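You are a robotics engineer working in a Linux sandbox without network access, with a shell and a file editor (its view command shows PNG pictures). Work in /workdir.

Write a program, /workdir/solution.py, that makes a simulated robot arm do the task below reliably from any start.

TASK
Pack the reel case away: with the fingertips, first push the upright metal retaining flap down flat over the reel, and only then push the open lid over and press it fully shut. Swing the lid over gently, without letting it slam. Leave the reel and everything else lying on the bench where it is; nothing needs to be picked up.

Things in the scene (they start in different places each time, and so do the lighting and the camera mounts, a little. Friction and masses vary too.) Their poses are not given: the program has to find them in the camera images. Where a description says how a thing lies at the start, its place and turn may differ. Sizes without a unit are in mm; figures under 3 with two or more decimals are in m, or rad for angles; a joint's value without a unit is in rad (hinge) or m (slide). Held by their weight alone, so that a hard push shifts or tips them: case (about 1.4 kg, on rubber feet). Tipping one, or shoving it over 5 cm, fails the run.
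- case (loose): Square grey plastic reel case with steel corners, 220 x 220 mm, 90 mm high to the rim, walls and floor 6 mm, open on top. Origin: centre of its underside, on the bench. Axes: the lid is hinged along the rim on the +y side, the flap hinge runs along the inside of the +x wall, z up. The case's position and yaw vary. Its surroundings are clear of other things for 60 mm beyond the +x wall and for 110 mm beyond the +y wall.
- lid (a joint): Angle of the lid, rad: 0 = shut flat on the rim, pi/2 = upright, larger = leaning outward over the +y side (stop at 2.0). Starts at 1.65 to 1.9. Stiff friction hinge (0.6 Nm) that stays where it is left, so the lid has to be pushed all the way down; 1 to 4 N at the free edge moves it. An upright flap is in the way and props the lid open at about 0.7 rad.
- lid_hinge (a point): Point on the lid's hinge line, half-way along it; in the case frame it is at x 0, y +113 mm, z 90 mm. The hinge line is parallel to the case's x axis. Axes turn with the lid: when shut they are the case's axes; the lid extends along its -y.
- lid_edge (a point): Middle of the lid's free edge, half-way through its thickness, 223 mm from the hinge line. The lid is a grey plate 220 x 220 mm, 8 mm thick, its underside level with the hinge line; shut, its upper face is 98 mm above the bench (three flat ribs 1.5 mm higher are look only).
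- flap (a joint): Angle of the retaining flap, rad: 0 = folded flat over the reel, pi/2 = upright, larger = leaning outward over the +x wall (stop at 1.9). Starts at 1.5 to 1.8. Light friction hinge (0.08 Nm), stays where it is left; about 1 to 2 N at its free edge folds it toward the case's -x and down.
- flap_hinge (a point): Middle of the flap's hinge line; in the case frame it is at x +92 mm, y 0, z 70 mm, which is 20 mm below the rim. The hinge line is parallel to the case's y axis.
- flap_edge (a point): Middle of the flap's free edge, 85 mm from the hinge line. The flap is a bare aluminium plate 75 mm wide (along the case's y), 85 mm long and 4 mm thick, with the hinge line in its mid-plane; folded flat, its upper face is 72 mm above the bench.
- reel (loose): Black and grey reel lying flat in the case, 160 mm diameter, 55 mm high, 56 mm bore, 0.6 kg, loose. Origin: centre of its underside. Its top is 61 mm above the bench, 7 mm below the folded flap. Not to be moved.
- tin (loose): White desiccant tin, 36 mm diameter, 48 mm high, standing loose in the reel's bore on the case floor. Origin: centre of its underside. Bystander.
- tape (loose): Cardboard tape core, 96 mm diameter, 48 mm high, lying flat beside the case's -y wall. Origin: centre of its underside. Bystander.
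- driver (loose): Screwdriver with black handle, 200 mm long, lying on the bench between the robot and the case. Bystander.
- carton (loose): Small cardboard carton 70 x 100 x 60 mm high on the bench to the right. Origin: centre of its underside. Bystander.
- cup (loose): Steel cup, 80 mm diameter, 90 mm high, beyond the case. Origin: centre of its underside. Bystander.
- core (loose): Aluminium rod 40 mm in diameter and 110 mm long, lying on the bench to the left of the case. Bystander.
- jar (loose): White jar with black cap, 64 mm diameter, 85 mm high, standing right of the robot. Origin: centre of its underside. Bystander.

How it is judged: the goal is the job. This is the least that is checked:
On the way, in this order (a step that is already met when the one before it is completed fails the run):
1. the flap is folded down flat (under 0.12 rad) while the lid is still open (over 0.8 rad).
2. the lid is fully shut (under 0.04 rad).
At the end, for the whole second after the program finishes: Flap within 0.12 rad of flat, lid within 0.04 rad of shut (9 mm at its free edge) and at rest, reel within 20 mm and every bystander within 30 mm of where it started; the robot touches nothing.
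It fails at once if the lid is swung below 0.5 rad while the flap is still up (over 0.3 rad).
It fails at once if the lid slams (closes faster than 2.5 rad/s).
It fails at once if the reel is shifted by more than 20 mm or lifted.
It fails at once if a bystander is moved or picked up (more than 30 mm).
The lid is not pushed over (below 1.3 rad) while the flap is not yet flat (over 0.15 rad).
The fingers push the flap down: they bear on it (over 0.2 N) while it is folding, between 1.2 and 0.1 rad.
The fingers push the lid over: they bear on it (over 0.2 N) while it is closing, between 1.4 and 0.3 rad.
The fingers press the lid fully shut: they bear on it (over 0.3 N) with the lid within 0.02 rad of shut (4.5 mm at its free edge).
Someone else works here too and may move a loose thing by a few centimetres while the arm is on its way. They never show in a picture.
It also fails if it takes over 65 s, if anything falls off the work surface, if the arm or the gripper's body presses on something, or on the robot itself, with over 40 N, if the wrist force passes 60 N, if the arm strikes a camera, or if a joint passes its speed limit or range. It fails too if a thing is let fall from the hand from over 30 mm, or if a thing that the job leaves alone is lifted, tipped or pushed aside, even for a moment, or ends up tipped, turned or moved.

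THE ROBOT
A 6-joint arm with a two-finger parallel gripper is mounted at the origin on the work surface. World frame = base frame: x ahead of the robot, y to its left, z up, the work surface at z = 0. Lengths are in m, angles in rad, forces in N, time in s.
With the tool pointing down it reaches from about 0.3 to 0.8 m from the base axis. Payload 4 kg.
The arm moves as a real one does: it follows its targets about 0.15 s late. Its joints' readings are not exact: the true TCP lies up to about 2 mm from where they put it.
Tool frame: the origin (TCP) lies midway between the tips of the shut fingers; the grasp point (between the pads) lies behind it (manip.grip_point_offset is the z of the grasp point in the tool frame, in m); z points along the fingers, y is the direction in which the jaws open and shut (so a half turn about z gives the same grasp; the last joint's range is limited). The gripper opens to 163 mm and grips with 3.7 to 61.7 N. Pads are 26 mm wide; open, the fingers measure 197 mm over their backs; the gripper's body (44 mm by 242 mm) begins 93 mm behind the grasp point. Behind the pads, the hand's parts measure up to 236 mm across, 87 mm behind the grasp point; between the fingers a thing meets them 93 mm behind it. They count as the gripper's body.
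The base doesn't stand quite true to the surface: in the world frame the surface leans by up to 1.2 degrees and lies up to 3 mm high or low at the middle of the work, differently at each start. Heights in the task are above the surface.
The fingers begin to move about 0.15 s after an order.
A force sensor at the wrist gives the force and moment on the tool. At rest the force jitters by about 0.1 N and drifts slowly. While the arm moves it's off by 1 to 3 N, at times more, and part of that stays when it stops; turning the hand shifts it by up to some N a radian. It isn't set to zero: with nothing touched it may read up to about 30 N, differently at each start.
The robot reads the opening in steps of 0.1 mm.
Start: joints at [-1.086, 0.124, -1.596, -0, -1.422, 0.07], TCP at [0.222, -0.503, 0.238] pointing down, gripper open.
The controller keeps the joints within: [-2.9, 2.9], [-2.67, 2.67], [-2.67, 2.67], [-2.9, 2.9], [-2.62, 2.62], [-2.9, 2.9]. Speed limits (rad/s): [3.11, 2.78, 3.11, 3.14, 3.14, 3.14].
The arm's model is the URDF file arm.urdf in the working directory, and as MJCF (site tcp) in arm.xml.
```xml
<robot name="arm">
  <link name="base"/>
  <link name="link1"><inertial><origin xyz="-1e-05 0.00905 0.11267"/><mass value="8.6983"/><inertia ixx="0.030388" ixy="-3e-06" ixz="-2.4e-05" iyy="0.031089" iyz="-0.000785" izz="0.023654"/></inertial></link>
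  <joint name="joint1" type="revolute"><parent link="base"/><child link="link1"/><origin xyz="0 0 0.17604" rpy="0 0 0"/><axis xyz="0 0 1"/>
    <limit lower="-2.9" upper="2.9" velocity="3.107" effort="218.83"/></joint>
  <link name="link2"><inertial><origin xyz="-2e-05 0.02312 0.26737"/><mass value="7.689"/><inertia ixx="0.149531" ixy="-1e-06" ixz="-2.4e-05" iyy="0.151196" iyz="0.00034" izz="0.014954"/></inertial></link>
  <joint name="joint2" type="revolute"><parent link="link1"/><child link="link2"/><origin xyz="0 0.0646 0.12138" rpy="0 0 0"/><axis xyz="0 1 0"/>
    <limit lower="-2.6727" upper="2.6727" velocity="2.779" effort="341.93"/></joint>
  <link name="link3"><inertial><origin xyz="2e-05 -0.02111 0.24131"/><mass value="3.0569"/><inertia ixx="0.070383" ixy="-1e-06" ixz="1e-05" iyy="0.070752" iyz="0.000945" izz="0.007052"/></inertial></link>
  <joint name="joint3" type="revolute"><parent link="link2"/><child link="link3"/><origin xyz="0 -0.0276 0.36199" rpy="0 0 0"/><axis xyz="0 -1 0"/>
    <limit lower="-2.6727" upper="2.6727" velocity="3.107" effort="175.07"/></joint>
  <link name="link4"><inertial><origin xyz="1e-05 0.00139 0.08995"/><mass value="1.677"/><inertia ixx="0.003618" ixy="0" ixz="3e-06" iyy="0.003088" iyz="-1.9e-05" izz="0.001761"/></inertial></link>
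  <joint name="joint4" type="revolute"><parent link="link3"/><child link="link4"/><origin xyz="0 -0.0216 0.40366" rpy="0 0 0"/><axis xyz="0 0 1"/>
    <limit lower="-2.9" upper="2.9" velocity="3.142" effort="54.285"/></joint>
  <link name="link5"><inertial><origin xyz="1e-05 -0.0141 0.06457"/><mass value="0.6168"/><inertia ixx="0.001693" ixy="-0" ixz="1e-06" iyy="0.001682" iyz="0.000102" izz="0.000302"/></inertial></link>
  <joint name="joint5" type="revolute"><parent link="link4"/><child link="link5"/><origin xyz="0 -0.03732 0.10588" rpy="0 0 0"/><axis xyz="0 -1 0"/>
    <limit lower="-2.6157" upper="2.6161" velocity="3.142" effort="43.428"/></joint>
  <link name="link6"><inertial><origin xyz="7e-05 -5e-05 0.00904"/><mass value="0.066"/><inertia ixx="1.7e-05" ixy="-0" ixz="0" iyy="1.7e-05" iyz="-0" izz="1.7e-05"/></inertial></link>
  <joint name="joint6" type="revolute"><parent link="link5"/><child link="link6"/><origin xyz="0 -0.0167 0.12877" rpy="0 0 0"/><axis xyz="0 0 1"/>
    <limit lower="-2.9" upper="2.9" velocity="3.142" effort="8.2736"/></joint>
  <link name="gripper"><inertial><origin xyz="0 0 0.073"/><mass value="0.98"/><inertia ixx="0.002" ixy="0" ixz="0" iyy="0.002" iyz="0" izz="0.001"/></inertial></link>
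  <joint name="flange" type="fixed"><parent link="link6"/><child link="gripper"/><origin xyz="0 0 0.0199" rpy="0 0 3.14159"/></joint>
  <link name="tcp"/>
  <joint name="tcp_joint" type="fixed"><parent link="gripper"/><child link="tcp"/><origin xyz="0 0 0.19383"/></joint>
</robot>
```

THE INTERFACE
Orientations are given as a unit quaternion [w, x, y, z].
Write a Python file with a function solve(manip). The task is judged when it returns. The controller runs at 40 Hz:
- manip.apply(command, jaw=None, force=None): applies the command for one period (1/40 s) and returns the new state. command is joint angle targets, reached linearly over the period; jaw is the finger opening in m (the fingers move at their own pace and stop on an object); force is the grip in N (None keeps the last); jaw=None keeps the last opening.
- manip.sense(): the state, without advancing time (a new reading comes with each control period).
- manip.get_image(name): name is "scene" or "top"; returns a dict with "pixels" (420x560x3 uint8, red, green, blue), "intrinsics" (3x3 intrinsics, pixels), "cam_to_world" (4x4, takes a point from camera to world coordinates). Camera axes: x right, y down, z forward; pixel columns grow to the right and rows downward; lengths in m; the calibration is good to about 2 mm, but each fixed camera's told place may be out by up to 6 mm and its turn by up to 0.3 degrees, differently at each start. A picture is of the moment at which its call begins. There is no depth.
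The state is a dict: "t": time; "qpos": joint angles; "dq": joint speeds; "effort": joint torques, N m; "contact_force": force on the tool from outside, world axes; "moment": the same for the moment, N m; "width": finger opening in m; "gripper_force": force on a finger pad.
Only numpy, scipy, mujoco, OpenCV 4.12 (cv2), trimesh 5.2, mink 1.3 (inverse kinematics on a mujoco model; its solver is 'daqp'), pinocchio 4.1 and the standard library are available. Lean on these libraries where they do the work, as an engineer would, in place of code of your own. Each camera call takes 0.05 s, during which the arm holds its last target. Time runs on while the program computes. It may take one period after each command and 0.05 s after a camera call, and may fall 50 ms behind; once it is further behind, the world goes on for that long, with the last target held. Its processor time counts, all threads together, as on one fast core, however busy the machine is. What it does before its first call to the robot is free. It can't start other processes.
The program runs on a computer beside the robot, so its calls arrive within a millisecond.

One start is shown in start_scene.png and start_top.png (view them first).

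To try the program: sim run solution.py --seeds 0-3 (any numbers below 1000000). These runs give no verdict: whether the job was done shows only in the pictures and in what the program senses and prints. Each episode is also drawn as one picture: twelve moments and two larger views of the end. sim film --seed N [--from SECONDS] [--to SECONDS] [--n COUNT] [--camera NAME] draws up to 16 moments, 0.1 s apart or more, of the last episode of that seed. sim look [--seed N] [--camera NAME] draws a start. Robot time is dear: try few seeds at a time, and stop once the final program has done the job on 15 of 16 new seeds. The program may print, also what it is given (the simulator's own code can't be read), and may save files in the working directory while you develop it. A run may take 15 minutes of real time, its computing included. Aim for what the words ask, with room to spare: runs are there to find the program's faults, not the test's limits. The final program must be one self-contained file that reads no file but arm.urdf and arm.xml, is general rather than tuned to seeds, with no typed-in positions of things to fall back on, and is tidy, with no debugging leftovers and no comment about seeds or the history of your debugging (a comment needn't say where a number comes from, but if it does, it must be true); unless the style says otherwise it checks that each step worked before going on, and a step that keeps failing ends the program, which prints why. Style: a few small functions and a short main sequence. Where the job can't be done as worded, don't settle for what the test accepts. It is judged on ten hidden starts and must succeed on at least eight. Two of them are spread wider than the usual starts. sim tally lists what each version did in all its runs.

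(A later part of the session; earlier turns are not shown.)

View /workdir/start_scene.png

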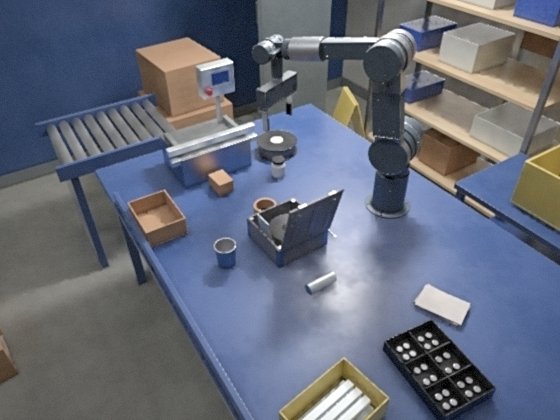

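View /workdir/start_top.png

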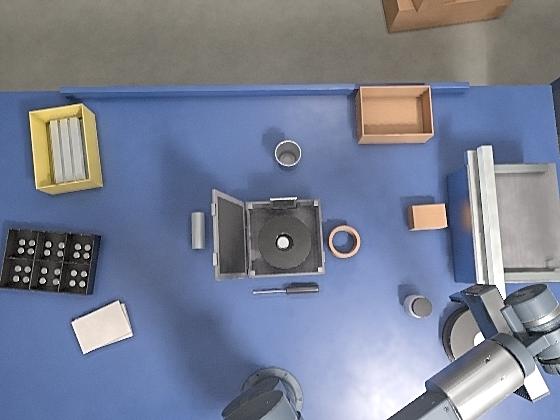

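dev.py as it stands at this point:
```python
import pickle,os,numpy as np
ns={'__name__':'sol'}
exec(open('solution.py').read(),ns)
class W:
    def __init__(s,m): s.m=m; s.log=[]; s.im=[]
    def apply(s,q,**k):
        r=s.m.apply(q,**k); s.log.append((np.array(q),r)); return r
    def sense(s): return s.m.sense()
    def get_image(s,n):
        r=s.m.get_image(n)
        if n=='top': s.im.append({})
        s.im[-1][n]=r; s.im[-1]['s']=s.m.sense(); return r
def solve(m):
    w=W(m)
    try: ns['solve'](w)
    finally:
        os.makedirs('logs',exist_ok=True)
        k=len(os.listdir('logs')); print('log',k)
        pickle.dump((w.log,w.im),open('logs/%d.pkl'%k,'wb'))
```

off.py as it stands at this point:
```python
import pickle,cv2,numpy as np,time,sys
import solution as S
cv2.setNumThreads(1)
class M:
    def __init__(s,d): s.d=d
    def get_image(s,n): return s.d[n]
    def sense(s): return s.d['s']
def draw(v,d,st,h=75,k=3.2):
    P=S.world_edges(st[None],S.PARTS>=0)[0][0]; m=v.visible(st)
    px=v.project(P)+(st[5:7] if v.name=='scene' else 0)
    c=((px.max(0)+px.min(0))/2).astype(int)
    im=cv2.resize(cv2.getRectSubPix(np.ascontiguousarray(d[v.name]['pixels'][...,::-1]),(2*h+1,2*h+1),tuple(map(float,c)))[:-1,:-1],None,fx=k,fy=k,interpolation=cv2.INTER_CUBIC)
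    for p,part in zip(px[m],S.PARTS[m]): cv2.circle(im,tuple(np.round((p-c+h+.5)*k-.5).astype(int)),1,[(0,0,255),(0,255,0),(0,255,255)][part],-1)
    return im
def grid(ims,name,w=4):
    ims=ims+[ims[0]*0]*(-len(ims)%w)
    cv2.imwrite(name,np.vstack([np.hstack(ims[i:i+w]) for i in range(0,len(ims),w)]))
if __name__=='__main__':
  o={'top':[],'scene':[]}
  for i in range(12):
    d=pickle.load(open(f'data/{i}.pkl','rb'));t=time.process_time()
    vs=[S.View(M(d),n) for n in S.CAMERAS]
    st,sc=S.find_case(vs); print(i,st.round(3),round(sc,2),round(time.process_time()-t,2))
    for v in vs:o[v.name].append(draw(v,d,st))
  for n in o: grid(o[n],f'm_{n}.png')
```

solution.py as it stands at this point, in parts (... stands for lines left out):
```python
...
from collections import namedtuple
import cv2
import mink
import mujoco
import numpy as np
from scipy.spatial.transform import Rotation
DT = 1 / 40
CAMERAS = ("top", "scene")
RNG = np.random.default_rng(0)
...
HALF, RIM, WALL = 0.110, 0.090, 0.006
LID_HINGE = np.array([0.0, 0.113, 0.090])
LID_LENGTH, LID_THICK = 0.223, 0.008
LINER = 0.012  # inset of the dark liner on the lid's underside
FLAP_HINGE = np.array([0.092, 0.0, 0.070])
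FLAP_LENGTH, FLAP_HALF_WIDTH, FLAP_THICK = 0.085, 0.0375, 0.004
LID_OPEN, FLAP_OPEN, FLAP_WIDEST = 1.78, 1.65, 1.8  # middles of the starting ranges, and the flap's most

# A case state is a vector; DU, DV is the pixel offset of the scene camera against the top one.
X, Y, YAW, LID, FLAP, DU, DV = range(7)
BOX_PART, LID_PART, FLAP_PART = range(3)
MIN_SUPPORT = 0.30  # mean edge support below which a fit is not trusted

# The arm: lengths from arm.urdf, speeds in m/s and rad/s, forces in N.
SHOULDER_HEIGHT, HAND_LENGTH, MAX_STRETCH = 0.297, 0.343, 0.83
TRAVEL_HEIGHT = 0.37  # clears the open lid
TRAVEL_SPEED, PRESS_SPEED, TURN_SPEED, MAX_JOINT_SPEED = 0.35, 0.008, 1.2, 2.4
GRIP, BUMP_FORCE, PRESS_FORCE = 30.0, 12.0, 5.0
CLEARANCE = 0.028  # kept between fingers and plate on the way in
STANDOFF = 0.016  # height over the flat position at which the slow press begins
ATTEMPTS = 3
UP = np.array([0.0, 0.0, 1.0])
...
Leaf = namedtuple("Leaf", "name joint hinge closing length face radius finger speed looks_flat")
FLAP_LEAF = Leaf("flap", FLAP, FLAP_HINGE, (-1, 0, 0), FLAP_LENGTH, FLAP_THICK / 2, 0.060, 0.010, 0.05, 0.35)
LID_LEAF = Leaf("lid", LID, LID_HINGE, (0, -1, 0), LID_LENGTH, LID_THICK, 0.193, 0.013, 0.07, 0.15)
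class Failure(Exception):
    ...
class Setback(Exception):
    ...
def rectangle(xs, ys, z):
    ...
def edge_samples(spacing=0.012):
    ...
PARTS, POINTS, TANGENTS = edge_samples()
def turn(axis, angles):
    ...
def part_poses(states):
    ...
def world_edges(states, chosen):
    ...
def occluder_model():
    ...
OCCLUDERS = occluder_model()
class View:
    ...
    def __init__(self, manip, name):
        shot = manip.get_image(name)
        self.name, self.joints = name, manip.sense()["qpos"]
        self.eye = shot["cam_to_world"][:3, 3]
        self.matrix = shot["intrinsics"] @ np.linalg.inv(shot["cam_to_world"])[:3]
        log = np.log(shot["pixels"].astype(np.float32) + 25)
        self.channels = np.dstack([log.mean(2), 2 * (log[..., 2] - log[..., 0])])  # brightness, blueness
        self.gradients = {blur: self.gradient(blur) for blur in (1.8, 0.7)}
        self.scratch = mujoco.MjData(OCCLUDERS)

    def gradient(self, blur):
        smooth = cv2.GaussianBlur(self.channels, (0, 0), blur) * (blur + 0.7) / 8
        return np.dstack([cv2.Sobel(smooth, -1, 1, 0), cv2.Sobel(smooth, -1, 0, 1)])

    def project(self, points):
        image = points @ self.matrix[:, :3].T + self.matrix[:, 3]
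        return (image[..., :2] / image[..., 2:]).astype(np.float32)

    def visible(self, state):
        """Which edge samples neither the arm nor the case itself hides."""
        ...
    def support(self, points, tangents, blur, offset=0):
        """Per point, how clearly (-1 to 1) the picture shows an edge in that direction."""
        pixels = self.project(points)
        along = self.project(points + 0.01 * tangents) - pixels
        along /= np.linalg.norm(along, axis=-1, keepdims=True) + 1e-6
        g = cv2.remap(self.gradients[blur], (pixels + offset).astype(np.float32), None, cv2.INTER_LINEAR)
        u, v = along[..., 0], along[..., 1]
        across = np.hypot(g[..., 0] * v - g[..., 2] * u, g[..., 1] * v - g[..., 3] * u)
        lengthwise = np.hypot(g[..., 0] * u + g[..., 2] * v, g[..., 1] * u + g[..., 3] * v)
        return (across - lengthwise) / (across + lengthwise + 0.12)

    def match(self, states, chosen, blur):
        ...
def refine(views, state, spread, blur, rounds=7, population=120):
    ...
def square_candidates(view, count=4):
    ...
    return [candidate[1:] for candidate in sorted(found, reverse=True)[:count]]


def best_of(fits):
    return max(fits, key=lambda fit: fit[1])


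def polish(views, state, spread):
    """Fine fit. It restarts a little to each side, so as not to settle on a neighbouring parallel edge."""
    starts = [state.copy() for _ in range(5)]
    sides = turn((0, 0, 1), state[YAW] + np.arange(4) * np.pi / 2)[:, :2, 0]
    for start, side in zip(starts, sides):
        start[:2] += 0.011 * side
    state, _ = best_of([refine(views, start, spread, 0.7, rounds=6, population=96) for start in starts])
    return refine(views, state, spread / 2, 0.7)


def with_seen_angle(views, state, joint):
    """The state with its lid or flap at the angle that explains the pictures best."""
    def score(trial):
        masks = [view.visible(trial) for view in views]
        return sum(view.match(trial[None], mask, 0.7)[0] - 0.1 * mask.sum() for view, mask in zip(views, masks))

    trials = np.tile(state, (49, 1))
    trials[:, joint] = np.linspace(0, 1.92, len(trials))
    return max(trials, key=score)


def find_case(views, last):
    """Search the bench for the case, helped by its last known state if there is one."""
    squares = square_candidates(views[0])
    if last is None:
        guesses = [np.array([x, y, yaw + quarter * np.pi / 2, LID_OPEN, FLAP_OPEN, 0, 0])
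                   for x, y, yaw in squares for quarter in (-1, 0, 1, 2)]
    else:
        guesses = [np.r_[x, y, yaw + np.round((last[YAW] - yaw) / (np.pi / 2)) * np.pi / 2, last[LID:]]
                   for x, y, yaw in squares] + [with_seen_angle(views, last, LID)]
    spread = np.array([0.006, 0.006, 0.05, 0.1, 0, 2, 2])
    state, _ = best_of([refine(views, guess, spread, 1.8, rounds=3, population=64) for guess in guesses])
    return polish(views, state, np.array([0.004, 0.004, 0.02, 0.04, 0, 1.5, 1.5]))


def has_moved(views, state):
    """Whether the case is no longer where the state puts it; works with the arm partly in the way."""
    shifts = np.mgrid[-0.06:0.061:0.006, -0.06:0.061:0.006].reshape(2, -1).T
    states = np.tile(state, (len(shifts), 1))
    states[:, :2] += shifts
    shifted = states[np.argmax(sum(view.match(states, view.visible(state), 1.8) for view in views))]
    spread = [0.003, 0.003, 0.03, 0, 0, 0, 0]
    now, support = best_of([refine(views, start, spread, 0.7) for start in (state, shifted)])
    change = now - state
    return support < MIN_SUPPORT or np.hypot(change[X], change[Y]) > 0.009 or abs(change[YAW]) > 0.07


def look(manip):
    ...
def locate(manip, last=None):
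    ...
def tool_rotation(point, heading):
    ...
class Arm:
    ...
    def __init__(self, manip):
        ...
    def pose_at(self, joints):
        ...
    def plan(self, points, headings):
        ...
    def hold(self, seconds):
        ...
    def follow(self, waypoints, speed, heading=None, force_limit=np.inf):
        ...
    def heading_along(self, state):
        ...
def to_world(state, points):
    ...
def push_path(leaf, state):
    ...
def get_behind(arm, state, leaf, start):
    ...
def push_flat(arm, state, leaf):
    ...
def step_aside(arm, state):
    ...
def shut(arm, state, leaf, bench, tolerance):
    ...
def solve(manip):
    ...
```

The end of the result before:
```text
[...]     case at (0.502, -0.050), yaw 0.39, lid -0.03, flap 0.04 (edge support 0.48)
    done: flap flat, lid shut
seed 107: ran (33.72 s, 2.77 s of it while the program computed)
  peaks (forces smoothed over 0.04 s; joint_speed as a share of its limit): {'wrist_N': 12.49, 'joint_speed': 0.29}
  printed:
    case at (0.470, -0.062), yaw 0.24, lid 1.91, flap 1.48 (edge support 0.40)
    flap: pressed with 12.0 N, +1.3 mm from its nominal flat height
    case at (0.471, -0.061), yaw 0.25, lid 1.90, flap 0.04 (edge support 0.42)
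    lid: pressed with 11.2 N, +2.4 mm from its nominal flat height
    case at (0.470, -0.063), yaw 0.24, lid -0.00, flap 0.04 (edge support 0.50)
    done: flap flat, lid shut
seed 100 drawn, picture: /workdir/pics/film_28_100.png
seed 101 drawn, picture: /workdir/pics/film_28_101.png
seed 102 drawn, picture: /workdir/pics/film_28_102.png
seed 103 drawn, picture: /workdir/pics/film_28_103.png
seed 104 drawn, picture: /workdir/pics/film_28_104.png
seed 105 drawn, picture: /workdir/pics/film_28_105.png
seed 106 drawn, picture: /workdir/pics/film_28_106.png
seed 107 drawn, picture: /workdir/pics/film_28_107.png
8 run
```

```bash
cd /workdir; sim run dev.py --seeds 103-103 | grep -E "case|log"
cat > one.py <<'E'
from off import *
_,ims=pickle.load(open('logs/6.pkl','rb'))
st=S.locate(M(ims[0]));out=[]
for k in range(6): s2=S.locate(M(ims[3]),st)
vs=S.look(M(ims[3]))
print(np.round(S.square_candidates(vs[0]),3), S.with_seen_angle(vs,st,S.LID).round(2))
print(S.refine(vs,st,[.003,.003,.02,.03,0,1,1],.7)); print(S.refine(vs,st,[.006,.006,.05,.1,0,2,2],1.8))
bad=st.copy();bad[:4]=.595,-.042,.39,1.59;bad,sc=S.refine(vs,bad,[.001,.001,.01,.01,0,2,2],.7);print(bad,sc,S.refine(vs,bad,[.006,.006,.05,.1,0,2,2],1.8))
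grid([draw(v,ims[3],s,k=4.5) for s in(st,bad) for v in vs],'z.png',2)
E
python3 one.py
```

View /workdir/z.png

```text
    case at (0.605, -0.066), yaw 0.40, lid 1.67, flap 1.64 (edge support 0.39)
    case at (0.595, -0.042), yaw 0.40, lid 1.59, flap 0.12 (edge support 0.33)
    case at (0.605, -0.069), yaw 0.39, lid -0.01, flap 0.12 (edge support 0.43)
    log 6
case at (0.605, -0.066), yaw 0.40, lid 1.67, flap 1.64 (edge support 0.39)
case at (0.605, -0.066), yaw 0.40, lid 1.68, flap 0.04 (edge support 0.38)
case at (0.605, -0.066), yaw 0.40, lid 1.67, flap 0.04 (edge support 0.38)
case at (0.605, -0.066), yaw 0.40, lid 1.67, flap 0.04 (edge support 0.38)
case at (0.605, -0.066), yaw 0.40, lid 1.67, flap 0.04 (edge support 0.38)
case at (0.605, -0.066), yaw 0.40, lid 1.67, flap 0.04 (edge support 0.38)
case at (0.605, -0.066), yaw 0.40, lid 1.67, flap 0.04 (edge support 0.38)
[[ 0.595 -0.04   0.349]
 [ 0.6   -0.06   0.436]
 [ 0.83  -0.15   0.   ]
 [ 0.595 -0.035  0.262]] [ 0.61 -0.07  0.4   1.68  1.64 -2.34 -1.86]
(array([ 0.6048988 , -0.06648295,  0.39903516,  1.6751528 ,  1.64      ,
       -2.4387946 , -1.87461295]), np.float64(0.3760810211414599))
(array([ 0.60556273, -0.07022662,  0.40082195,  1.69074242,  1.64      ,
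       -1.92261834, -1.19123579]), np.float64(0.363537877206584))
[ 0.59525594 -0.04239968  0.39565981  1.59241593  1.64       -5.9473326
 -4.39222853] 0.328277587890625 (array([ 0.59577476, -0.03943183,  0.3949863 ,  1.5873138 ,  1.64      ,
       -5.8787913 , -4.43183569]), np.float64(0.3714509521484375))
```

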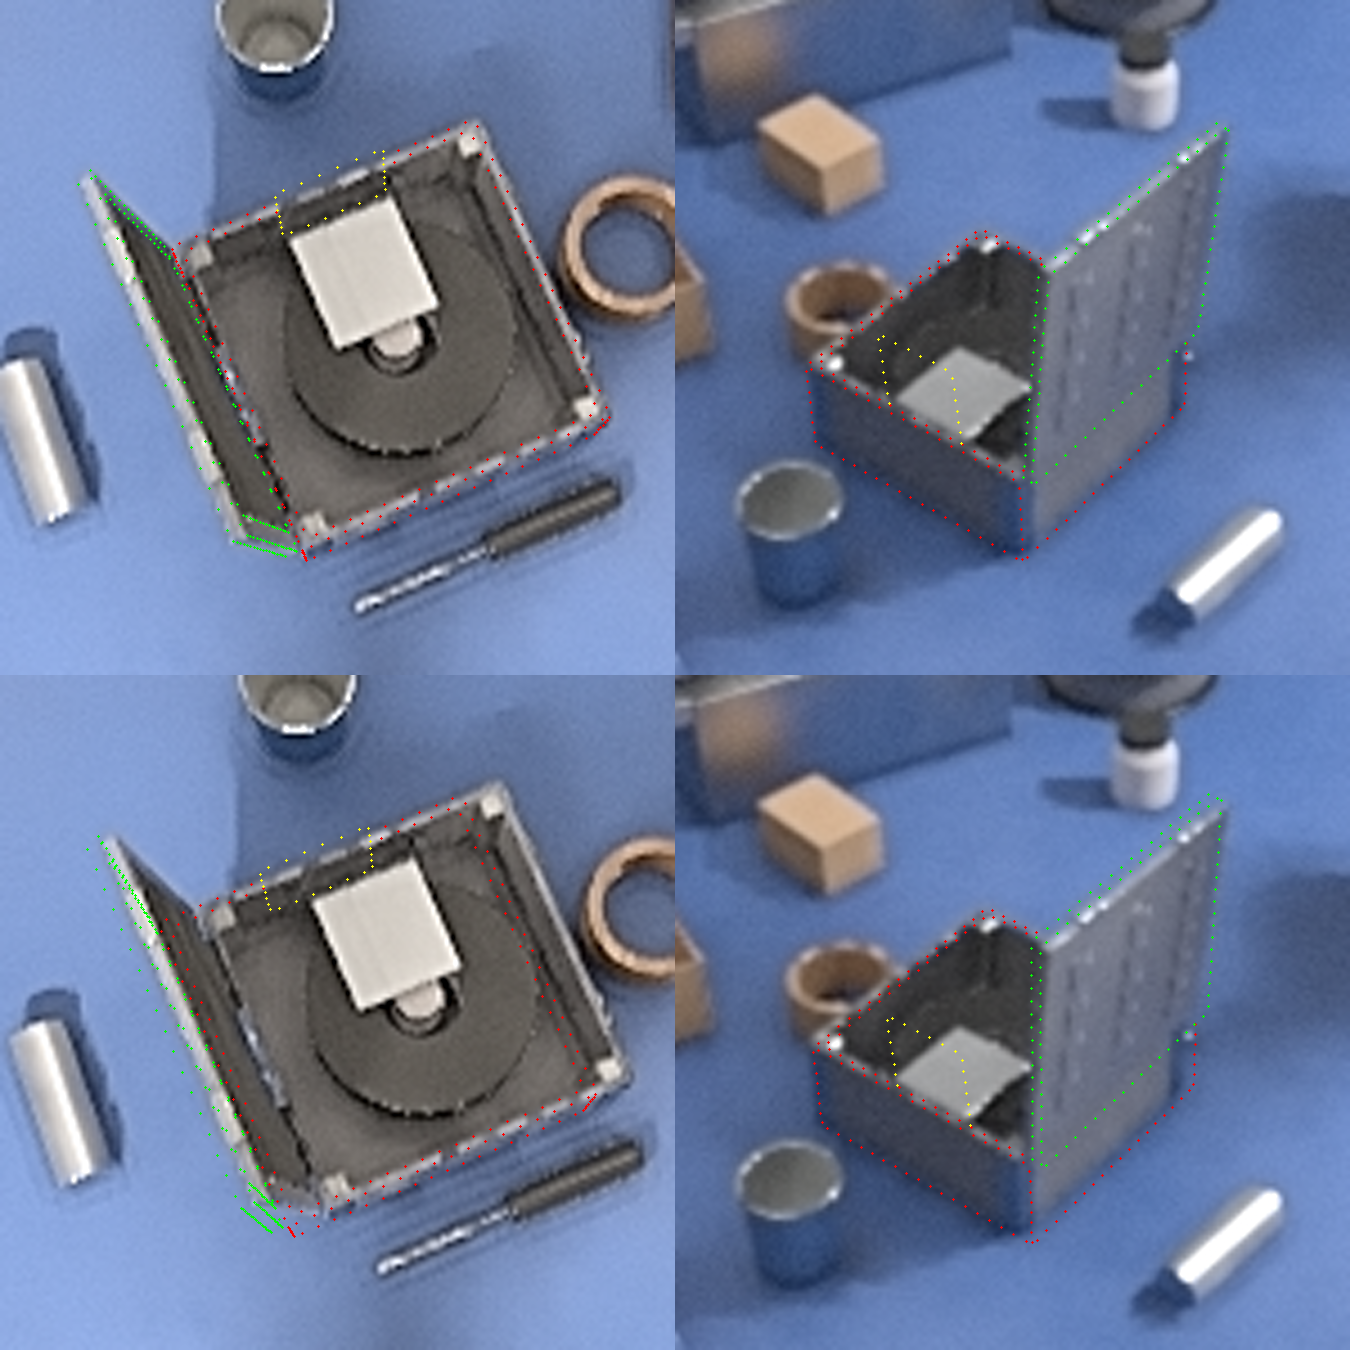

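```bash
cd /workdir; cp solution.py v1.py; python3 - <<'E'
s=open('solution.py').read()
def sub(a,b):
    global s
    assert s.count(a)>=1,a
    s=s.replace(a,b)
def between(a,b,new):
    global s
    i=s.index(a); j=s.index(b,i) if b else len(s)
    s=s[:i]+new+s[j:]
between('        self.channels =','    def project','''        channels = np.dstack([log.mean(2), 2 * (log[..., 2] - log[..., 0])])  # brightness, blueness
        channels = cv2.GaussianBlur(channels, (0, 0), 0.7) * 0.175
        gu, gv = cv2.Sobel(channels, -1, 1, 0), cv2.Sobel(channels, -1, 0, 1)
        tensor = np.dstack([(gu * gu).sum(2), (gu * gv).sum(2), (gv * gv).sum(2)])
        # Blurring the structure tensor rather than the picture widens thin edges without erasing them.
        self.tensors = {FINE: tensor, COARSE: cv2.GaussianBlur(tensor, (0, 0), 1.2)}
        self.scratch = mujoco.MjData(OCCLUDERS)

''')
between('        g = cv2.remap','        return (across - len','''        tensor = cv2.remap(self.tensors[scale], (pixels + offset).astype(np.float32), None, cv2.INTER_LINEAR)
        (uu, uv, vv), (u, v) = np.moveaxis(tensor, -1, 0), np.moveaxis(along, -1, 0)
        across = np.sqrt(np.abs(uu * v * v - 2 * uv * u * v + vv * u * u))
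        lengthwise = np.sqrt(np.abs(uu + vv - across ** 2))
''')
sub(', blur',', scale'); sub(', 1.8)',', COARSE)'); sub(', 1.8, rounds',', COARSE, rounds')
sub('spread, 0.7','spread, FINE'); sub('spread / 2, 0.7','spread / 2, FINE'); sub('mask, 0.7','mask, FINE')
sub('MIN_SUPPORT = 0.30','COARSE, FINE = range(2)\nMIN_SUPPORT = 0.30')
between('def polish','def with_seen','''def polish(views, rough_states):
    """Fine fit. It also restarts to each side, so as not to settle on a neighbouring parallel edge."""
    spread = np.array([0.004, 0.004, 0.02, 0.04, 0, 1.5, 1.5])
    state, _ = best_of([refine(views, rough, spread, FINE, rounds=6, population=96) for rough in rough_states])
    sides = turn((0, 0, 1), state[YAW] + np.arange(4) * np.pi / 2)[:, :2, 0]
    starts = np.tile(state, (9, 1))
    starts[1:, :2] += np.vstack([0.010 * sides, 0.022 * sides])
    state, _ = best_of([refine(views, start, spread, FINE, rounds=6, population=96) for start in starts])
    return refine(views, state, spread / 2, FINE)


''')
between('    state, _ = best_of([refine(views, guess','def has_moved','''    fits = [refine(views, guess, spread, COARSE, rounds=4, population=64) for guess in guesses]
    return polish(views, [state for state, _ in sorted(fits, key=lambda fit: -fit[1])[:5]])


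''')
open('solution.py','w').write(s)
E
grep -n "1\.8\b\|0\.7\b\|blur" solution.py
cat > stress.py <<'E'
import sys,importlib,pickle,glob,time,numpy as np,cv2
from multiprocessing import Pool
from off import M
S=importlib.import_module(sys.argv[1]);import v1
def pert(d,r):
    d=dict(d)
    for n in('top','scene'):
        e=dict(d[n]);p=(e['pixels']/255.)**r.uniform(.8,1.25)*r.uniform(.6,1.15)*r.uniform(.94,1.06,3)*255
        e['pixels']=np.clip(p+r.normal(0,2,p.shape),0,255).astype(np.uint8);d[n]=e
    return d
def job(f):
    r=np.random.default_rng(1);D=pickle.load(open(f,'rb'));ims=[D] if isinstance(D,dict) else D[1]
    ref=np.median([v1.find_case(v1.look(M(ims[0])),None)[0] for _ in range(3)],0);o=f
    last=ref
    for j in ([0] if len(ims)==1 else [0,3,3,6]):
        E=[];t=time.process_time()
        for k in range(8):
            l=None if j==0 else ref+(k%2)*np.r_[r.uniform(-.035,.035,2),r.uniform(-.2,.2),0,0,0,0]
            s,sc=S.find_case(S.look(M(pert(ims[j],r))),l)
            E.append([np.hypot(*(s-ref)[:2])*1e3,abs(s[3]-(0 if j==6 else ref[3])),sc])
        E=np.array(E);o+=' | %d: %.0fmm %.2f sup %.2f'%(j,E[:,0].max(),E[:,1].max(),E[:,2].min())
    o+=' t=%.1f'%((time.process_time()-t)/8)
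    if len(ims)>1:
        o+=' false %d'%sum(S.has_moved(S.look(M(pert(ims[j],r))),ref) for j in(1,2,4,5) for _ in range(2))
        o+=' missed %d'%sum(not S.has_moved(S.look(M(ims[j])),ref+np.r_[.018*np.cos(a),.018*np.sin(a),0,0,0,0,0]) for j in(1,2,4,5) for a in ref[2]+np.arange(4)*np.pi/2)
    return o
with Pool(4) as p: print('\n'.join(p.map(job,sorted(glob.glob('data/*')+glob.glob('logs/*')),1)))
E
export OMP_NUM_THREADS=1 OPENBLAS_NUM_THREADS=1; python3 stress.py v1; echo; python3 stress.py solution
```

```text
26:LID_OPEN, FLAP_OPEN, FLAP_WIDEST = 1.78, 1.65, 1.8  # middles of the starting ranges, and the flap's most
147:        channels = cv2.GaussianBlur(channels, (0, 0), 0.7) * 0.175
197:        covariance = 0.3 * covariance + 0.7 * np.cov(elite.T)
data/0.pkl | 0: 1mm 0.01 sup 0.43 t=1.1
data/1.pkl | 0: 0mm 0.00 sup 0.39 t=1.2
data/10.pkl | 0: 3mm 0.01 sup 0.40 t=1.3
data/11.pkl | 0: 0mm 0.01 sup 0.40 t=1.1
data/2.pkl | 0: 1mm 0.00 sup 0.41 t=1.0
data/3.pkl | 0: 3mm 0.01 sup 0.40 t=1.2
data/4.pkl | 0: 2mm 0.00 sup 0.41 t=1.3
data/5.pkl | 0: 6mm 0.02 sup 0.42 t=1.3
data/6.pkl | 0: 2mm 0.01 sup 0.40 t=1.3
data/7.pkl | 0: 0mm 0.00 sup 0.36 t=1.3
data/8.pkl | 0: 0mm 0.00 sup 0.40 t=1.3
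data/9.pkl | 0: 0mm 0.00 sup 0.39 t=1.3
logs/0.pkl | 0: 2mm 0.00 sup 0.41 | 3: 3mm 0.00 sup 0.38 | 3: 3mm 0.00 sup 0.38 | 6: 6mm 1.49 sup 0.32 t=1.0 false 0 missed 0
logs/1.pkl | 0: 1mm 0.01 sup 0.43 | 3: 1mm 0.00 sup 0.43 | 3: 1mm 0.00 sup 0.43 | 6: 3mm 1.78 sup 0.27 t=1.0 false 0 missed 0
logs/2.pkl | 0: 0mm 0.00 sup 0.39 | 3: 1mm 0.00 sup 0.35 | 3: 1mm 0.00 sup 0.36 | 6: 2mm 0.20 sup 0.37 t=1.0 false 0 missed 0
logs/3.pkl | 0: 1mm 0.01 sup 0.40 | 3: 0mm 0.00 sup 0.39 | 3: 1mm 0.00 sup 0.40 | 6: 2mm 1.72 sup 0.26 t=0.9 false 0 missed 0
logs/4.pkl | 0: 3mm 0.01 sup 0.40 | 3: 3mm 0.02 sup 0.38 | 3: 3mm 0.02 sup 0.40 | 6: 7mm 1.82 sup 0.27 t=0.7 false 0 missed 0
logs/5.pkl | 0: 1mm 0.00 sup 0.41 | 3: 1mm 0.01 sup 0.40 | 3: 1mm 0.01 sup 0.41 | 6: 4mm 1.57 sup 0.35 t=0.9 false 0 missed 0
logs/6.pkl | 0: 19mm 0.08 sup 0.33 | 3: 19mm 0.06 sup 0.31 | 3: 19mm 0.05 sup 0.32 | 6: 11mm 1.58 sup 0.30 t=1.0 false 0 missed 0

data/0.pkl | 0: 1mm 0.00 sup 0.43 t=1.5
data/1.pkl | 0: 0mm 0.00 sup 0.39 t=2.0
data/10.pkl | 0: 3mm 0.01 sup 0.39 t=1.8
data/11.pkl | 0: 2mm 0.02 sup 0.41 t=1.6
data/2.pkl | 0: 1mm 0.00 sup 0.40 t=1.8
data/3.pkl | 0: 3mm 0.01 sup 0.40 t=1.8
data/4.pkl | 0: 2mm 0.01 sup 0.40 t=1.9
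data/5.pkl | 0: 1mm 0.00 sup 0.41 t=2.0
data/6.pkl | 0: 2mm 0.01 sup 0.40 t=1.9
data/7.pkl | 0: 1mm 0.00 sup 0.36 t=2.0
data/8.pkl | 0: 1mm 0.00 sup 0.40 t=1.9
data/9.pkl | 0: 1mm 0.00 sup 0.39 t=1.8
logs/0.pkl | 0: 2mm 0.01 sup 0.40 | 3: 3mm 0.01 sup 0.38 | 3: 2mm 0.01 sup 0.38 | 6: 6mm 0.03 sup 0.40 t=1.5 false 0 missed 0
logs/1.pkl | 0: 1mm 0.01 sup 0.43 | 3: 1mm 0.01 sup 0.42 | 3: 1mm 0.01 sup 0.43 | 6: 2mm 1.41 sup 0.32 t=1.2 false 0 missed 0
logs/2.pkl | 0: 1mm 0.00 sup 0.39 | 3: 1mm 0.00 sup 0.35 | 3: 1mm 0.00 sup 0.36 | 6: 2mm 0.02 sup 0.42 t=1.5 false 0 missed 0
logs/3.pkl | 0: 2mm 0.01 sup 0.40 | 3: 0mm 0.00 sup 0.39 | 3: 1mm 0.00 sup 0.39 | 6: 3mm 1.41 sup 0.30 t=1.4 false 0 missed 0
logs/4.pkl | 0: 3mm 0.02 sup 0.40 | 3: 3mm 0.02 sup 0.39 | 3: 3mm 0.02 sup 0.40 | 6: 6mm 1.44 sup 0.33 t=1.3 false 0 missed 0
logs/5.pkl | 0: 1mm 0.00 sup 0.41 | 3: 1mm 0.00 sup 0.39 | 3: 1mm 0.00 sup 0.41 | 6: 3mm 1.57 sup 0.32 t=1.4 false 0 missed 0
logs/6.pkl | 0: 1mm 0.00 sup 0.37 | 3: 1mm 0.00 sup 0.33 | 3: 1mm 0.00 sup 0.34 | 6: 3mm 0.02 sup 0.34 t=1.5 false 0 missed 0
```

```bash
cd /workdir; python3 - <<'E'
s=open('solution.py').read()
a=s.index("        guesses = [np.r_[x, y, yaw + np.round"); b=s.index("    spread = np.array([0.006")
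s=s[:a]+'''        guesses = [np.r_[x, y, yaw + np.round((last[YAW] - yaw) / (np.pi / 2)) * np.pi / 2, lid, last[FLAP:]]
                   for x, y, yaw in squares for lid in (last[LID], 0)] + [with_seen_angle(views, last, LID)]
'''+s[b:]
s=s.replace("MIN_SUPPORT = 0.30","MIN_SUPPORT = 0.27")
open('solution.py','w').write(s)
E
export OMP_NUM_THREADS=1 OPENBLAS_NUM_THREADS=1; python3 stress.py solution | tail -7; sim run solution.py --seeds 200-207
```

```text
logs/0.pkl | 0: 2mm 0.01 sup 0.40 | 3: 3mm 0.01 sup 0.38 | 3: 2mm 0.01 sup 0.38 | 6: 7mm 0.03 sup 0.40 t=1.5 false 0 missed 0
logs/1.pkl | 0: 1mm 0.01 sup 0.43 | 3: 1mm 0.00 sup 0.42 | 3: 1mm 0.01 sup 0.43 | 6: 2mm 0.03 sup 0.42 t=1.4 false 0 missed 0
logs/2.pkl | 0: 1mm 0.00 sup 0.39 | 3: 1mm 0.00 sup 0.35 | 3: 1mm 0.00 sup 0.36 | 6: 2mm 0.02 sup 0.42 t=1.5 false 0 missed 0
logs/3.pkl | 0: 2mm 0.01 sup 0.40 | 3: 1mm 0.00 sup 0.39 | 3: 2mm 0.00 sup 0.39 | 6: 2mm 0.05 sup 0.39 t=1.5 false 0 missed 0
logs/4.pkl | 0: 3mm 0.01 sup 0.40 | 3: 3mm 0.02 sup 0.39 | 3: 3mm 0.02 sup 0.40 | 6: 6mm 0.02 sup 0.41 t=1.4 false 0 missed 0
logs/5.pkl | 0: 1mm 0.00 sup 0.40 | 3: 1mm 0.00 sup 0.39 | 3: 1mm 0.00 sup 0.41 | 6: 1mm 0.03 sup 0.41 t=1.4 false 0 missed 0
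logs/6.pkl | 0: 1mm 0.00 sup 0.37 | 3: 1mm 0.00 sup 0.33 | 3: 0mm 0.00 sup 0.34 | 6: 3mm 0.02 sup 0.36 t=1.6 false 0 missed 0
seed 200: ran (34.24 s, 3.39 s of it while the program computed)
  peaks (forces smoothed over 0.04 s; joint_speed as a share of its limit): {'wrist_N': 14.54, 'joint_speed': 0.3}
  printed:
    case at (0.414, 0.125), yaw -0.39, lid 1.76, flap 1.52 (edge support 0.43)
    flap: pressed with 12.3 N, +1.4 mm from its nominal flat height
    case at (0.414, 0.127), yaw -0.39, lid 1.75, flap 0.20 (edge support 0.42)
    lid: pressed with 13.6 N, +0.8 mm from its nominal flat height
    case at (0.414, 0.123), yaw -0.41, lid -0.01, flap 0.20 (edge support 0.50)
    done: flap flat, lid shut
seed 201: ran (35.28 s, 3.71 s of it while the program computed)
  peaks (forces smoothed over 0.04 s; joint_speed as a share of its limit): {'wrist_N': 12.31, 'joint_speed': 0.3}
  printed:
    case at (0.519, -0.002), yaw 0.08, lid 1.83, flap 1.60 (edge support 0.45)
    flap: pressed with 9.8 N, -0.0 mm from its nominal flat height
    case at (0.519, -0.001), yaw 0.08, lid 1.82, flap 0.08 (edge support 0.43)
    lid: pressed with 11.6 N, -0.7 mm from its nominal flat height
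    case at (0.520, -0.003), yaw 0.08, lid -0.01, flap 0.08 (edge support 0.49)
    done: flap flat, lid shut
seed 202: ran (35.58 s, 4.12 s of it while the program computed)
  peaks (forces smoothed over 0.04 s; joint_speed as a share of its limit): {'wrist_N': 11.42, 'joint_speed': 0.27}
  printed:
    case at (0.529, -0.123), yaw 0.20, lid 1.80, flap 1.60 (edge support 0.41)
    flap: pressed with 10.2 N, -1.0 mm from its nominal flat height
    case at (0.529, -0.123), yaw 0.20, lid 1.80, flap 0.04 (edge support 0.41)
    lid: pressed with 9.9 N, -0.6 mm from its nominal flat height
    case at (0.530, -0.127), yaw 0.19, lid -0.02, flap 0.04 (edge support 0.47)
    done: flap flat, lid shut
seed 203: ran (33.95 s, 3.4 s of it while the program computed)
  peaks (forces smoothed over 0.04 s; joint_speed as a share of its limit): {'wrist_N': 12.46, 'joint_speed': 0.24}
  printed:
    case at (0.556, 0.017), yaw -0.32, lid 1.71, flap 1.80 (edge support 0.42)
    flap: pressed with 9.6 N, +3.6 mm from its nominal flat height
    case at (0.556, 0.017), yaw -0.32, lid 1.72, flap 0.12 (edge support 0.43)
    lid: pressed with 11.0 N, +4.1 mm from its nominal flat height
    case at (0.554, 0.016), yaw -0.33, lid -0.02, flap 0.12 (edge support 0.51)
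    done: flap flat, lid shut
seed 204: ran (34.46 s, 3.71 s of it while the program computed)
  peaks (forces smoothed over 0.04 s; joint_speed as a share of its limit): {'wrist_N': 11.02, 'joint_speed': 0.33}
  printed:
    case at (0.577, 0.083), yaw -0.34, lid 1.79, flap 1.32 (edge support 0.45)
    flap: pressed with 8.8 N, +4.6 mm from its nominal flat height
    case at (0.577, 0.084), yaw -0.34, lid 1.79, flap 0.08 (edge support 0.46)
    lid: pressed with 10.3 N, +4.6 mm from its nominal flat height
    case at (0.578, 0.082), yaw -0.34, lid -0.03, flap 0.08 (edge support 0.47)
    done: flap flat, lid shut
seed 205: ran (35.26 s, 4.11 s of it while the program computed)
  peaks (forces smoothed over 0.04 s; joint_speed as a share of its limit): {'wrist_N': 12.66, 'joint_speed': 0.27}
  printed:
    case at (0.573, -0.006), yaw -0.37, lid 1.76, flap 1.60 (edge support 0.46)
    flap: pressed with 9.5 N, +2.4 mm from its nominal flat height
    case at (0.574, -0.005), yaw -0.37, lid 1.76, flap 0.04 (edge support 0.46)
    lid: pressed with 10.5 N, +2.3 mm from its nominal flat height
    case at (0.573, -0.007), yaw -0.38, lid -0.04, flap 0.04 (edge support 0.49)
    done: flap flat, lid shut
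seed 206: ran (35.7 s, 4.15 s of it while the program computed)
  peaks (forces smoothed over 0.04 s; joint_speed as a share of its limit): {'wrist_N': 11.41, 'joint_speed': 0.25}
  printed:
    case at (0.540, -0.123), yaw -0.23, lid 1.72, flap 1.76 (edge support 0.39)
    flap: pressed with 10.4 N, +0.5 mm from its nominal flat height
    case at (0.540, -0.123), yaw -0.22, lid 1.72, flap 0.12 (edge support 0.39)
    lid: pressed with 10.9 N, +0.2 mm from its nominal flat height
    case at (0.540, -0.124), yaw -0.25, lid -0.02, flap 0.12 (edge support 0.45)
    done: flap flat, lid shut
seed 207: ran (33.59 s, 3.24 s of it while the program computed)
  peaks (forces smoothed over 0.04 s; joint_speed as a share of its limit): {'wrist_N': 13.21, 'joint_speed': 0.27}
  printed:
    case at (0.419, 0.067), yaw 0.06, lid 1.82, flap 1.56 (edge support 0.46)
    flap: pressed with 11.6 N, +5.0 mm from its nominal flat height
    case at (0.419, 0.067), yaw 0.06, lid 1.82, flap 0.00 (edge support 0.43)
    lid: pressed with 11.6 N, +6.2 mm from its nominal flat height
    case at (0.419, 0.065), yaw 0.06, lid 0.00, flap -0.00 (edge support 0.46)
    done: flap flat, lid shut
seed 200 drawn, picture: /workdir/pics/film_37_200.png
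seed 201 drawn, picture: /workdir/pics/film_37_201.png
seed 202 drawn, picture: /workdir/pics/film_37_202.png
seed 203 drawn, picture: /workdir/pics/film_37_203.png
seed 204 drawn, picture: /workdir/pics/film_37_204.png
seed 205 drawn, picture: /workdir/pics/film_37_205.png
seed 206 drawn, picture: /workdir/pics/film_37_206.png
seed 207 drawn, picture: /workdir/pics/film_37_207.png
8 run
```

```bash
cd /workdir; sim run solution.py --seeds 208-215 | tee last.txt; python3 - <<'E'
import cv2,glob,numpy as np
ims=[]
for s in range(200,216):
    im=cv2.imread(glob.glob(f'pics/film_*_{s}.png')[0])
    a=np.hstack([im[675+120:675+360,160:440],im[675+150:675+390,780:1020]]);cv2.putText(a,str(s),(4,16),0,.6,(0,255,255),2);ims.append(a)
cv2.imwrite('z.png',np.vstack([np.hstack(ims[i:i+4]) for i in range(0,16,4)]))
E
```

View /workdir/z.png

```text
seed 208: ran (35.08 s, 3.83 s of it while the program computed)
  peaks (forces smoothed over 0.04 s; joint_speed as a share of its limit): {'wrist_N': 10.9, 'joint_speed': 0.24}
  printed:
    case at (0.599, 0.063), yaw 0.02, lid 1.68, flap 1.64 (edge support 0.43)
    flap: pressed with 8.4 N, +2.9 mm from its nominal flat height
    case at (0.599, 0.063), yaw 0.03, lid 1.68, flap 0.12 (edge support 0.42)
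    lid: pressed with 9.2 N, +3.0 mm from its nominal flat height
    case at (0.597, 0.062), yaw 0.03, lid -0.00, flap 0.12 (edge support 0.47)
    done: flap flat, lid shut
seed 209: ran (34.26 s, 3.13 s of it while the program computed)
  peaks (forces smoothed over 0.04 s; joint_speed as a share of its limit): {'wrist_N': 11.72, 'joint_speed': 0.38}
  printed:
    case at (0.580, 0.028), yaw -0.59, lid 1.81, flap 1.36 (edge support 0.42)
    flap: pressed with 8.6 N, +2.2 mm from its nominal flat height
    case at (0.580, 0.028), yaw -0.59, lid 1.81, flap 0.00 (edge support 0.43)
    lid: pressed with 10.3 N, +3.7 mm from its nominal flat height
    case at (0.579, 0.026), yaw -0.59, lid -0.00, flap -0.00 (edge support 0.46)
    done: flap flat, lid shut
seed 210: ran (36.4 s, 3.9 s of it while the program computed)
  peaks (forces smoothed over 0.04 s; joint_speed as a share of its limit): {'wrist_N': 10.92, 'joint_speed': 0.24}
  printed:
    case at (0.573, 0.080), yaw 0.11, lid 1.86, flap 1.68 (edge support 0.45)
    flap: pressed with 9.8 N, -0.5 mm from its nominal flat height
    case at (0.573, 0.081), yaw 0.12, lid 1.86, flap 0.04 (edge support 0.43)
    lid: pressed with 9.3 N, +0.8 mm from its nominal flat height
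    case at (0.572, 0.078), yaw 0.11, lid 0.00, flap 0.04 (edge support 0.48)
    done: flap flat, lid shut
seed 211: ran (34.74 s, 4.02 s of it while the program computed)
  peaks (forces smoothed over 0.04 s; joint_speed as a share of its limit): {'wrist_N': 12.32, 'joint_speed': 0.31}
  printed:
    case at (0.474, 0.016), yaw 0.14, lid 1.76, flap 1.64 (edge support 0.38)
    flap: pressed with 11.5 N, +1.3 mm from its nominal flat height
    case at (0.475, 0.019), yaw 0.13, lid 1.74, flap 0.12 (edge support 0.39)
    lid: pressed with 11.2 N, +1.4 mm from its nominal flat height
    case at (0.475, 0.019), yaw 0.13, lid -0.02, flap 0.12 (edge support 0.46)
    done: flap flat, lid shut
seed 212: ran (33.77 s, 3.95 s of it while the program computed)
  peaks (forces smoothed over 0.04 s; joint_speed as a share of its limit): {'wrist_N': 11.04, 'joint_speed': 0.26}
  printed:
    case at (0.573, -0.057), yaw 0.31, lid 1.76, flap 1.48 (edge support 0.41)
    flap: pressed with 9.5 N, +6.1 mm from its nominal flat height
    case at (0.573, -0.056), yaw 0.31, lid 1.76, flap 0.04 (edge support 0.41)
    lid: pressed with 9.5 N, +6.8 mm from its nominal flat height
    case at (0.574, -0.057), yaw 0.30, lid -0.01, flap 0.04 (edge support 0.45)
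    done: flap flat, lid shut
seed 213: ran (34.84 s, 3.84 s of it while the program computed)
  peaks (forces smoothed over 0.04 s; joint_speed as a share of its limit): {'wrist_N': 10.97, 'joint_speed': 0.27}
  printed:
    case at (0.585, 0.085), yaw -0.14, lid 1.74, flap 1.64 (edge support 0.41)
    flap: pressed with 9.2 N, +3.9 mm from its nominal flat height
    case at (0.585, 0.085), yaw -0.14, lid 1.74, flap 0.08 (edge support 0.39)
    lid: pressed with 10.3 N, +3.8 mm from its nominal flat height
    case at (0.586, 0.084), yaw -0.15, lid -0.03, flap 0.08 (edge support 0.44)
    done: flap flat, lid shut
seed 214: ran (34.66 s, 4.21 s of it while the program computed)
  peaks (forces smoothed over 0.04 s; joint_speed as a share of its limit): {'wrist_N': 12.11, 'joint_speed': 0.3}
  printed:
    case at (0.480, -0.082), yaw 0.44, lid 1.77, flap 1.56 (edge support 0.42)
    flap: pressed with 10.8 N, +2.2 mm from its nominal flat height
    case at (0.480, -0.082), yaw 0.44, lid 1.76, flap 0.08 (edge support 0.43)
    lid: pressed with 10.7 N, +1.5 mm from its nominal flat height
    case at (0.481, -0.082), yaw 0.44, lid -0.02, flap 0.08 (edge support 0.50)
    done: flap flat, lid shut
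seed 215: ran (35.08 s, 4.1 s of it while the program computed)
  peaks (forces smoothed over 0.04 s; joint_speed as a share of its limit): {'wrist_N': 9.81, 'joint_speed': 0.25}
  printed:
    case at (0.596, -0.139), yaw 0.38, lid 1.69, flap 1.52 (edge support 0.42)
    flap: pressed with 9.3 N, +0.5 mm from its nominal flat height
    case at (0.596, -0.139), yaw 0.38, lid 1.70, flap 0.04 (edge support 0.42)
    lid: pressed with 8.7 N, +1.9 mm from its nominal flat height
    case at (0.596, -0.141), yaw 0.38, lid -0.01, flap 0.04 (edge support 0.48)
    done: flap flat, lid shut
seed 208 drawn, picture: /workdir/pics/film_45_208.png
seed 209 drawn, picture: /workdir/pics/film_45_209.png
seed 210 drawn, picture: /workdir/pics/film_45_210.png
seed 211 drawn, picture: /workdir/pics/film_45_211.png
seed 212 drawn, picture: /workdir/pics/film_45_212.png
seed 213 drawn, picture: /workdir/pics/film_45_213.png
seed 214 drawn, picture: /workdir/pics/film_45_214.png
seed 215 drawn, picture: /workdir/pics/film_45_215.png
8 run
```

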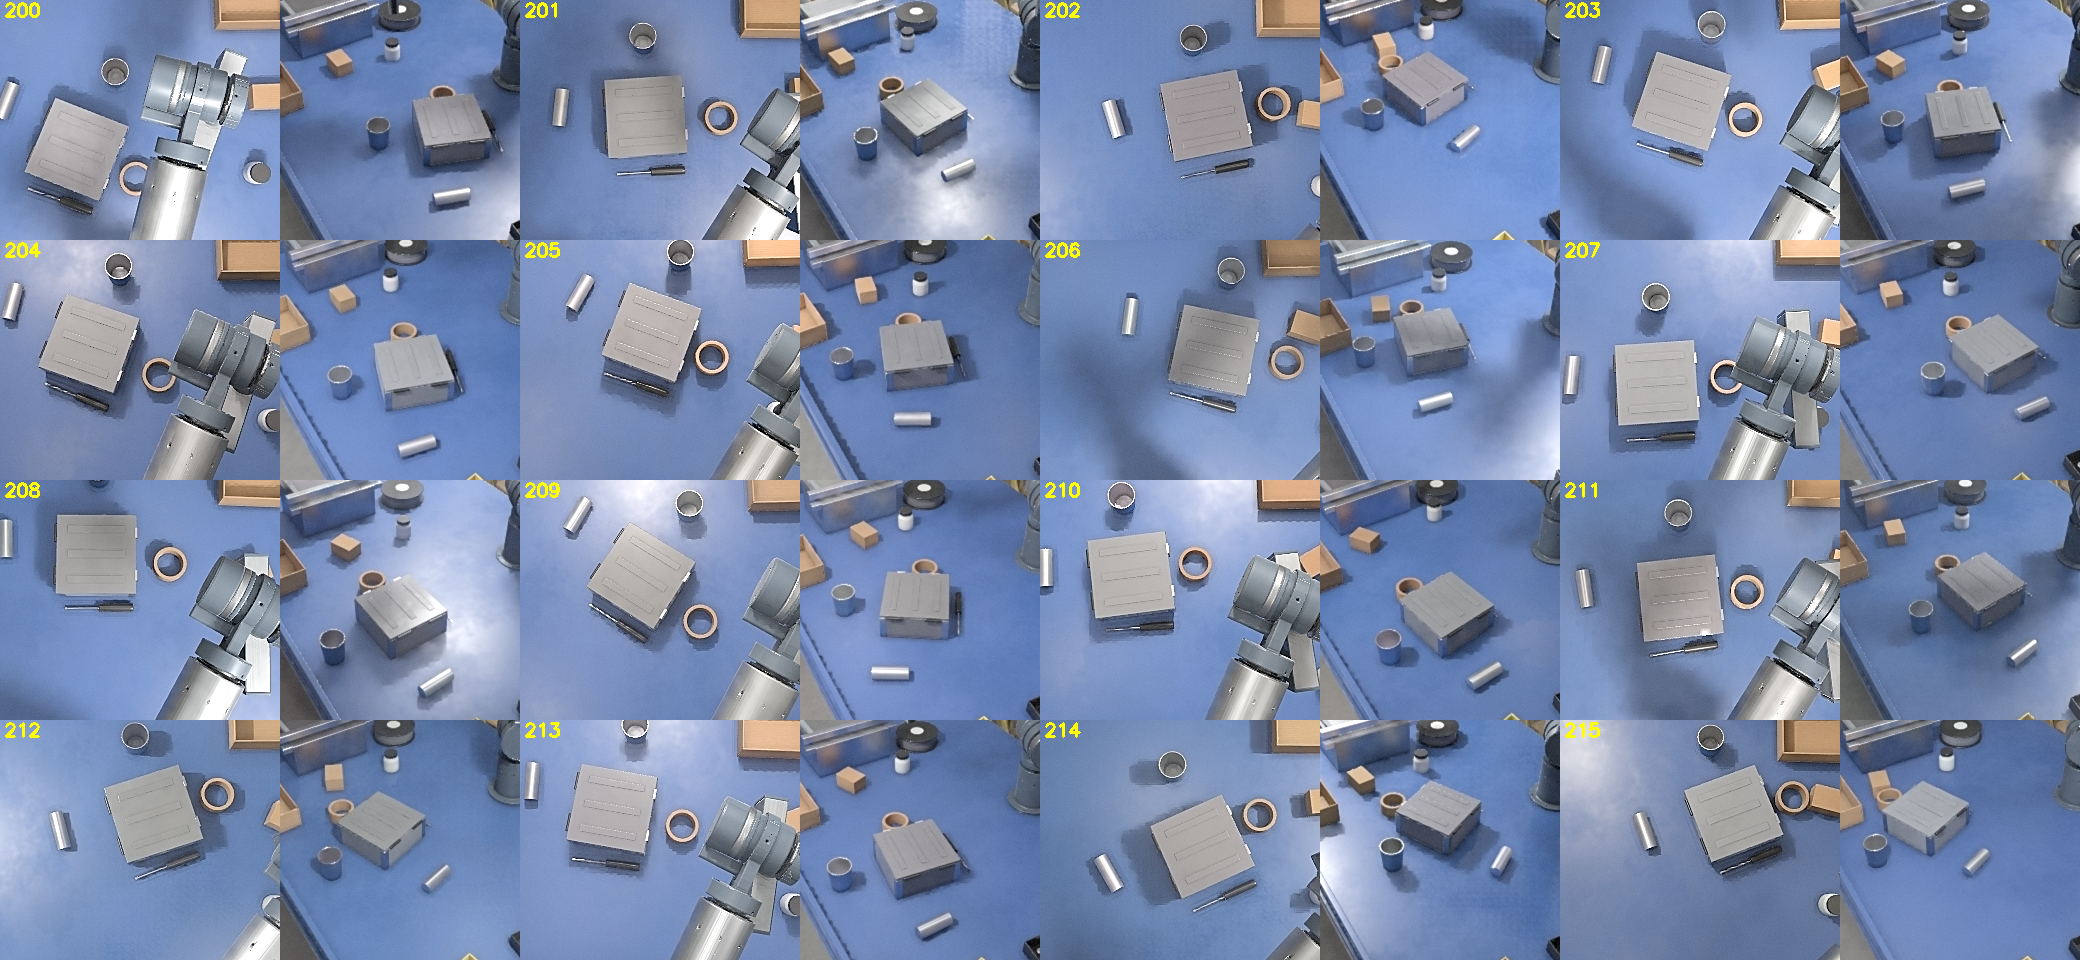

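```bash
cd /workdir; sim tally; mkdir -p scratch; mv cap.py mont.py zoom.py off.py rep.py dev.py kin.py plot.py seq.py chk.py fault.py one.py stress.py v1.py data logs last.txt m_*.png z.png p.png scratch/; rm -rf __pycache__; ls
```

```text
version 1, cap.py: 1 runs, on seeds 0; peak wrist force 0 N, highest fall 0 mm, largest shift of a thing to be left alone 0 mm
version 2, cap.py: 11 runs, on seeds 1-11; peak wrist force 0 N, highest fall 0 mm, largest shift of a thing to be left alone 0 mm
version 3, dev.py: 7 runs, on seeds 0-5,103; peak wrist force 14 N, highest fall 0 mm, largest shift of a thing to be left alone 0 mm
version 4, fault.py: 2 runs, on seeds 6-7; peak wrist force 10 N, highest fall 0 mm, largest shift of a thing to be left alone 0 mm
version 5, solution.py: 8 runs, on seeds 100-107; peak wrist force 15 N, highest fall 0 mm, largest shift of a thing to be left alone 0 mm
version 6, solution.py as it stands: 16 runs, on seeds 200-215; peak wrist force 14 N, highest fall 0 mm, largest shift of a thing to be left alone 0 mm
arm.urdf
arm.xml
pics
scratch
solution.py
start_scene.png
start_top.png
```

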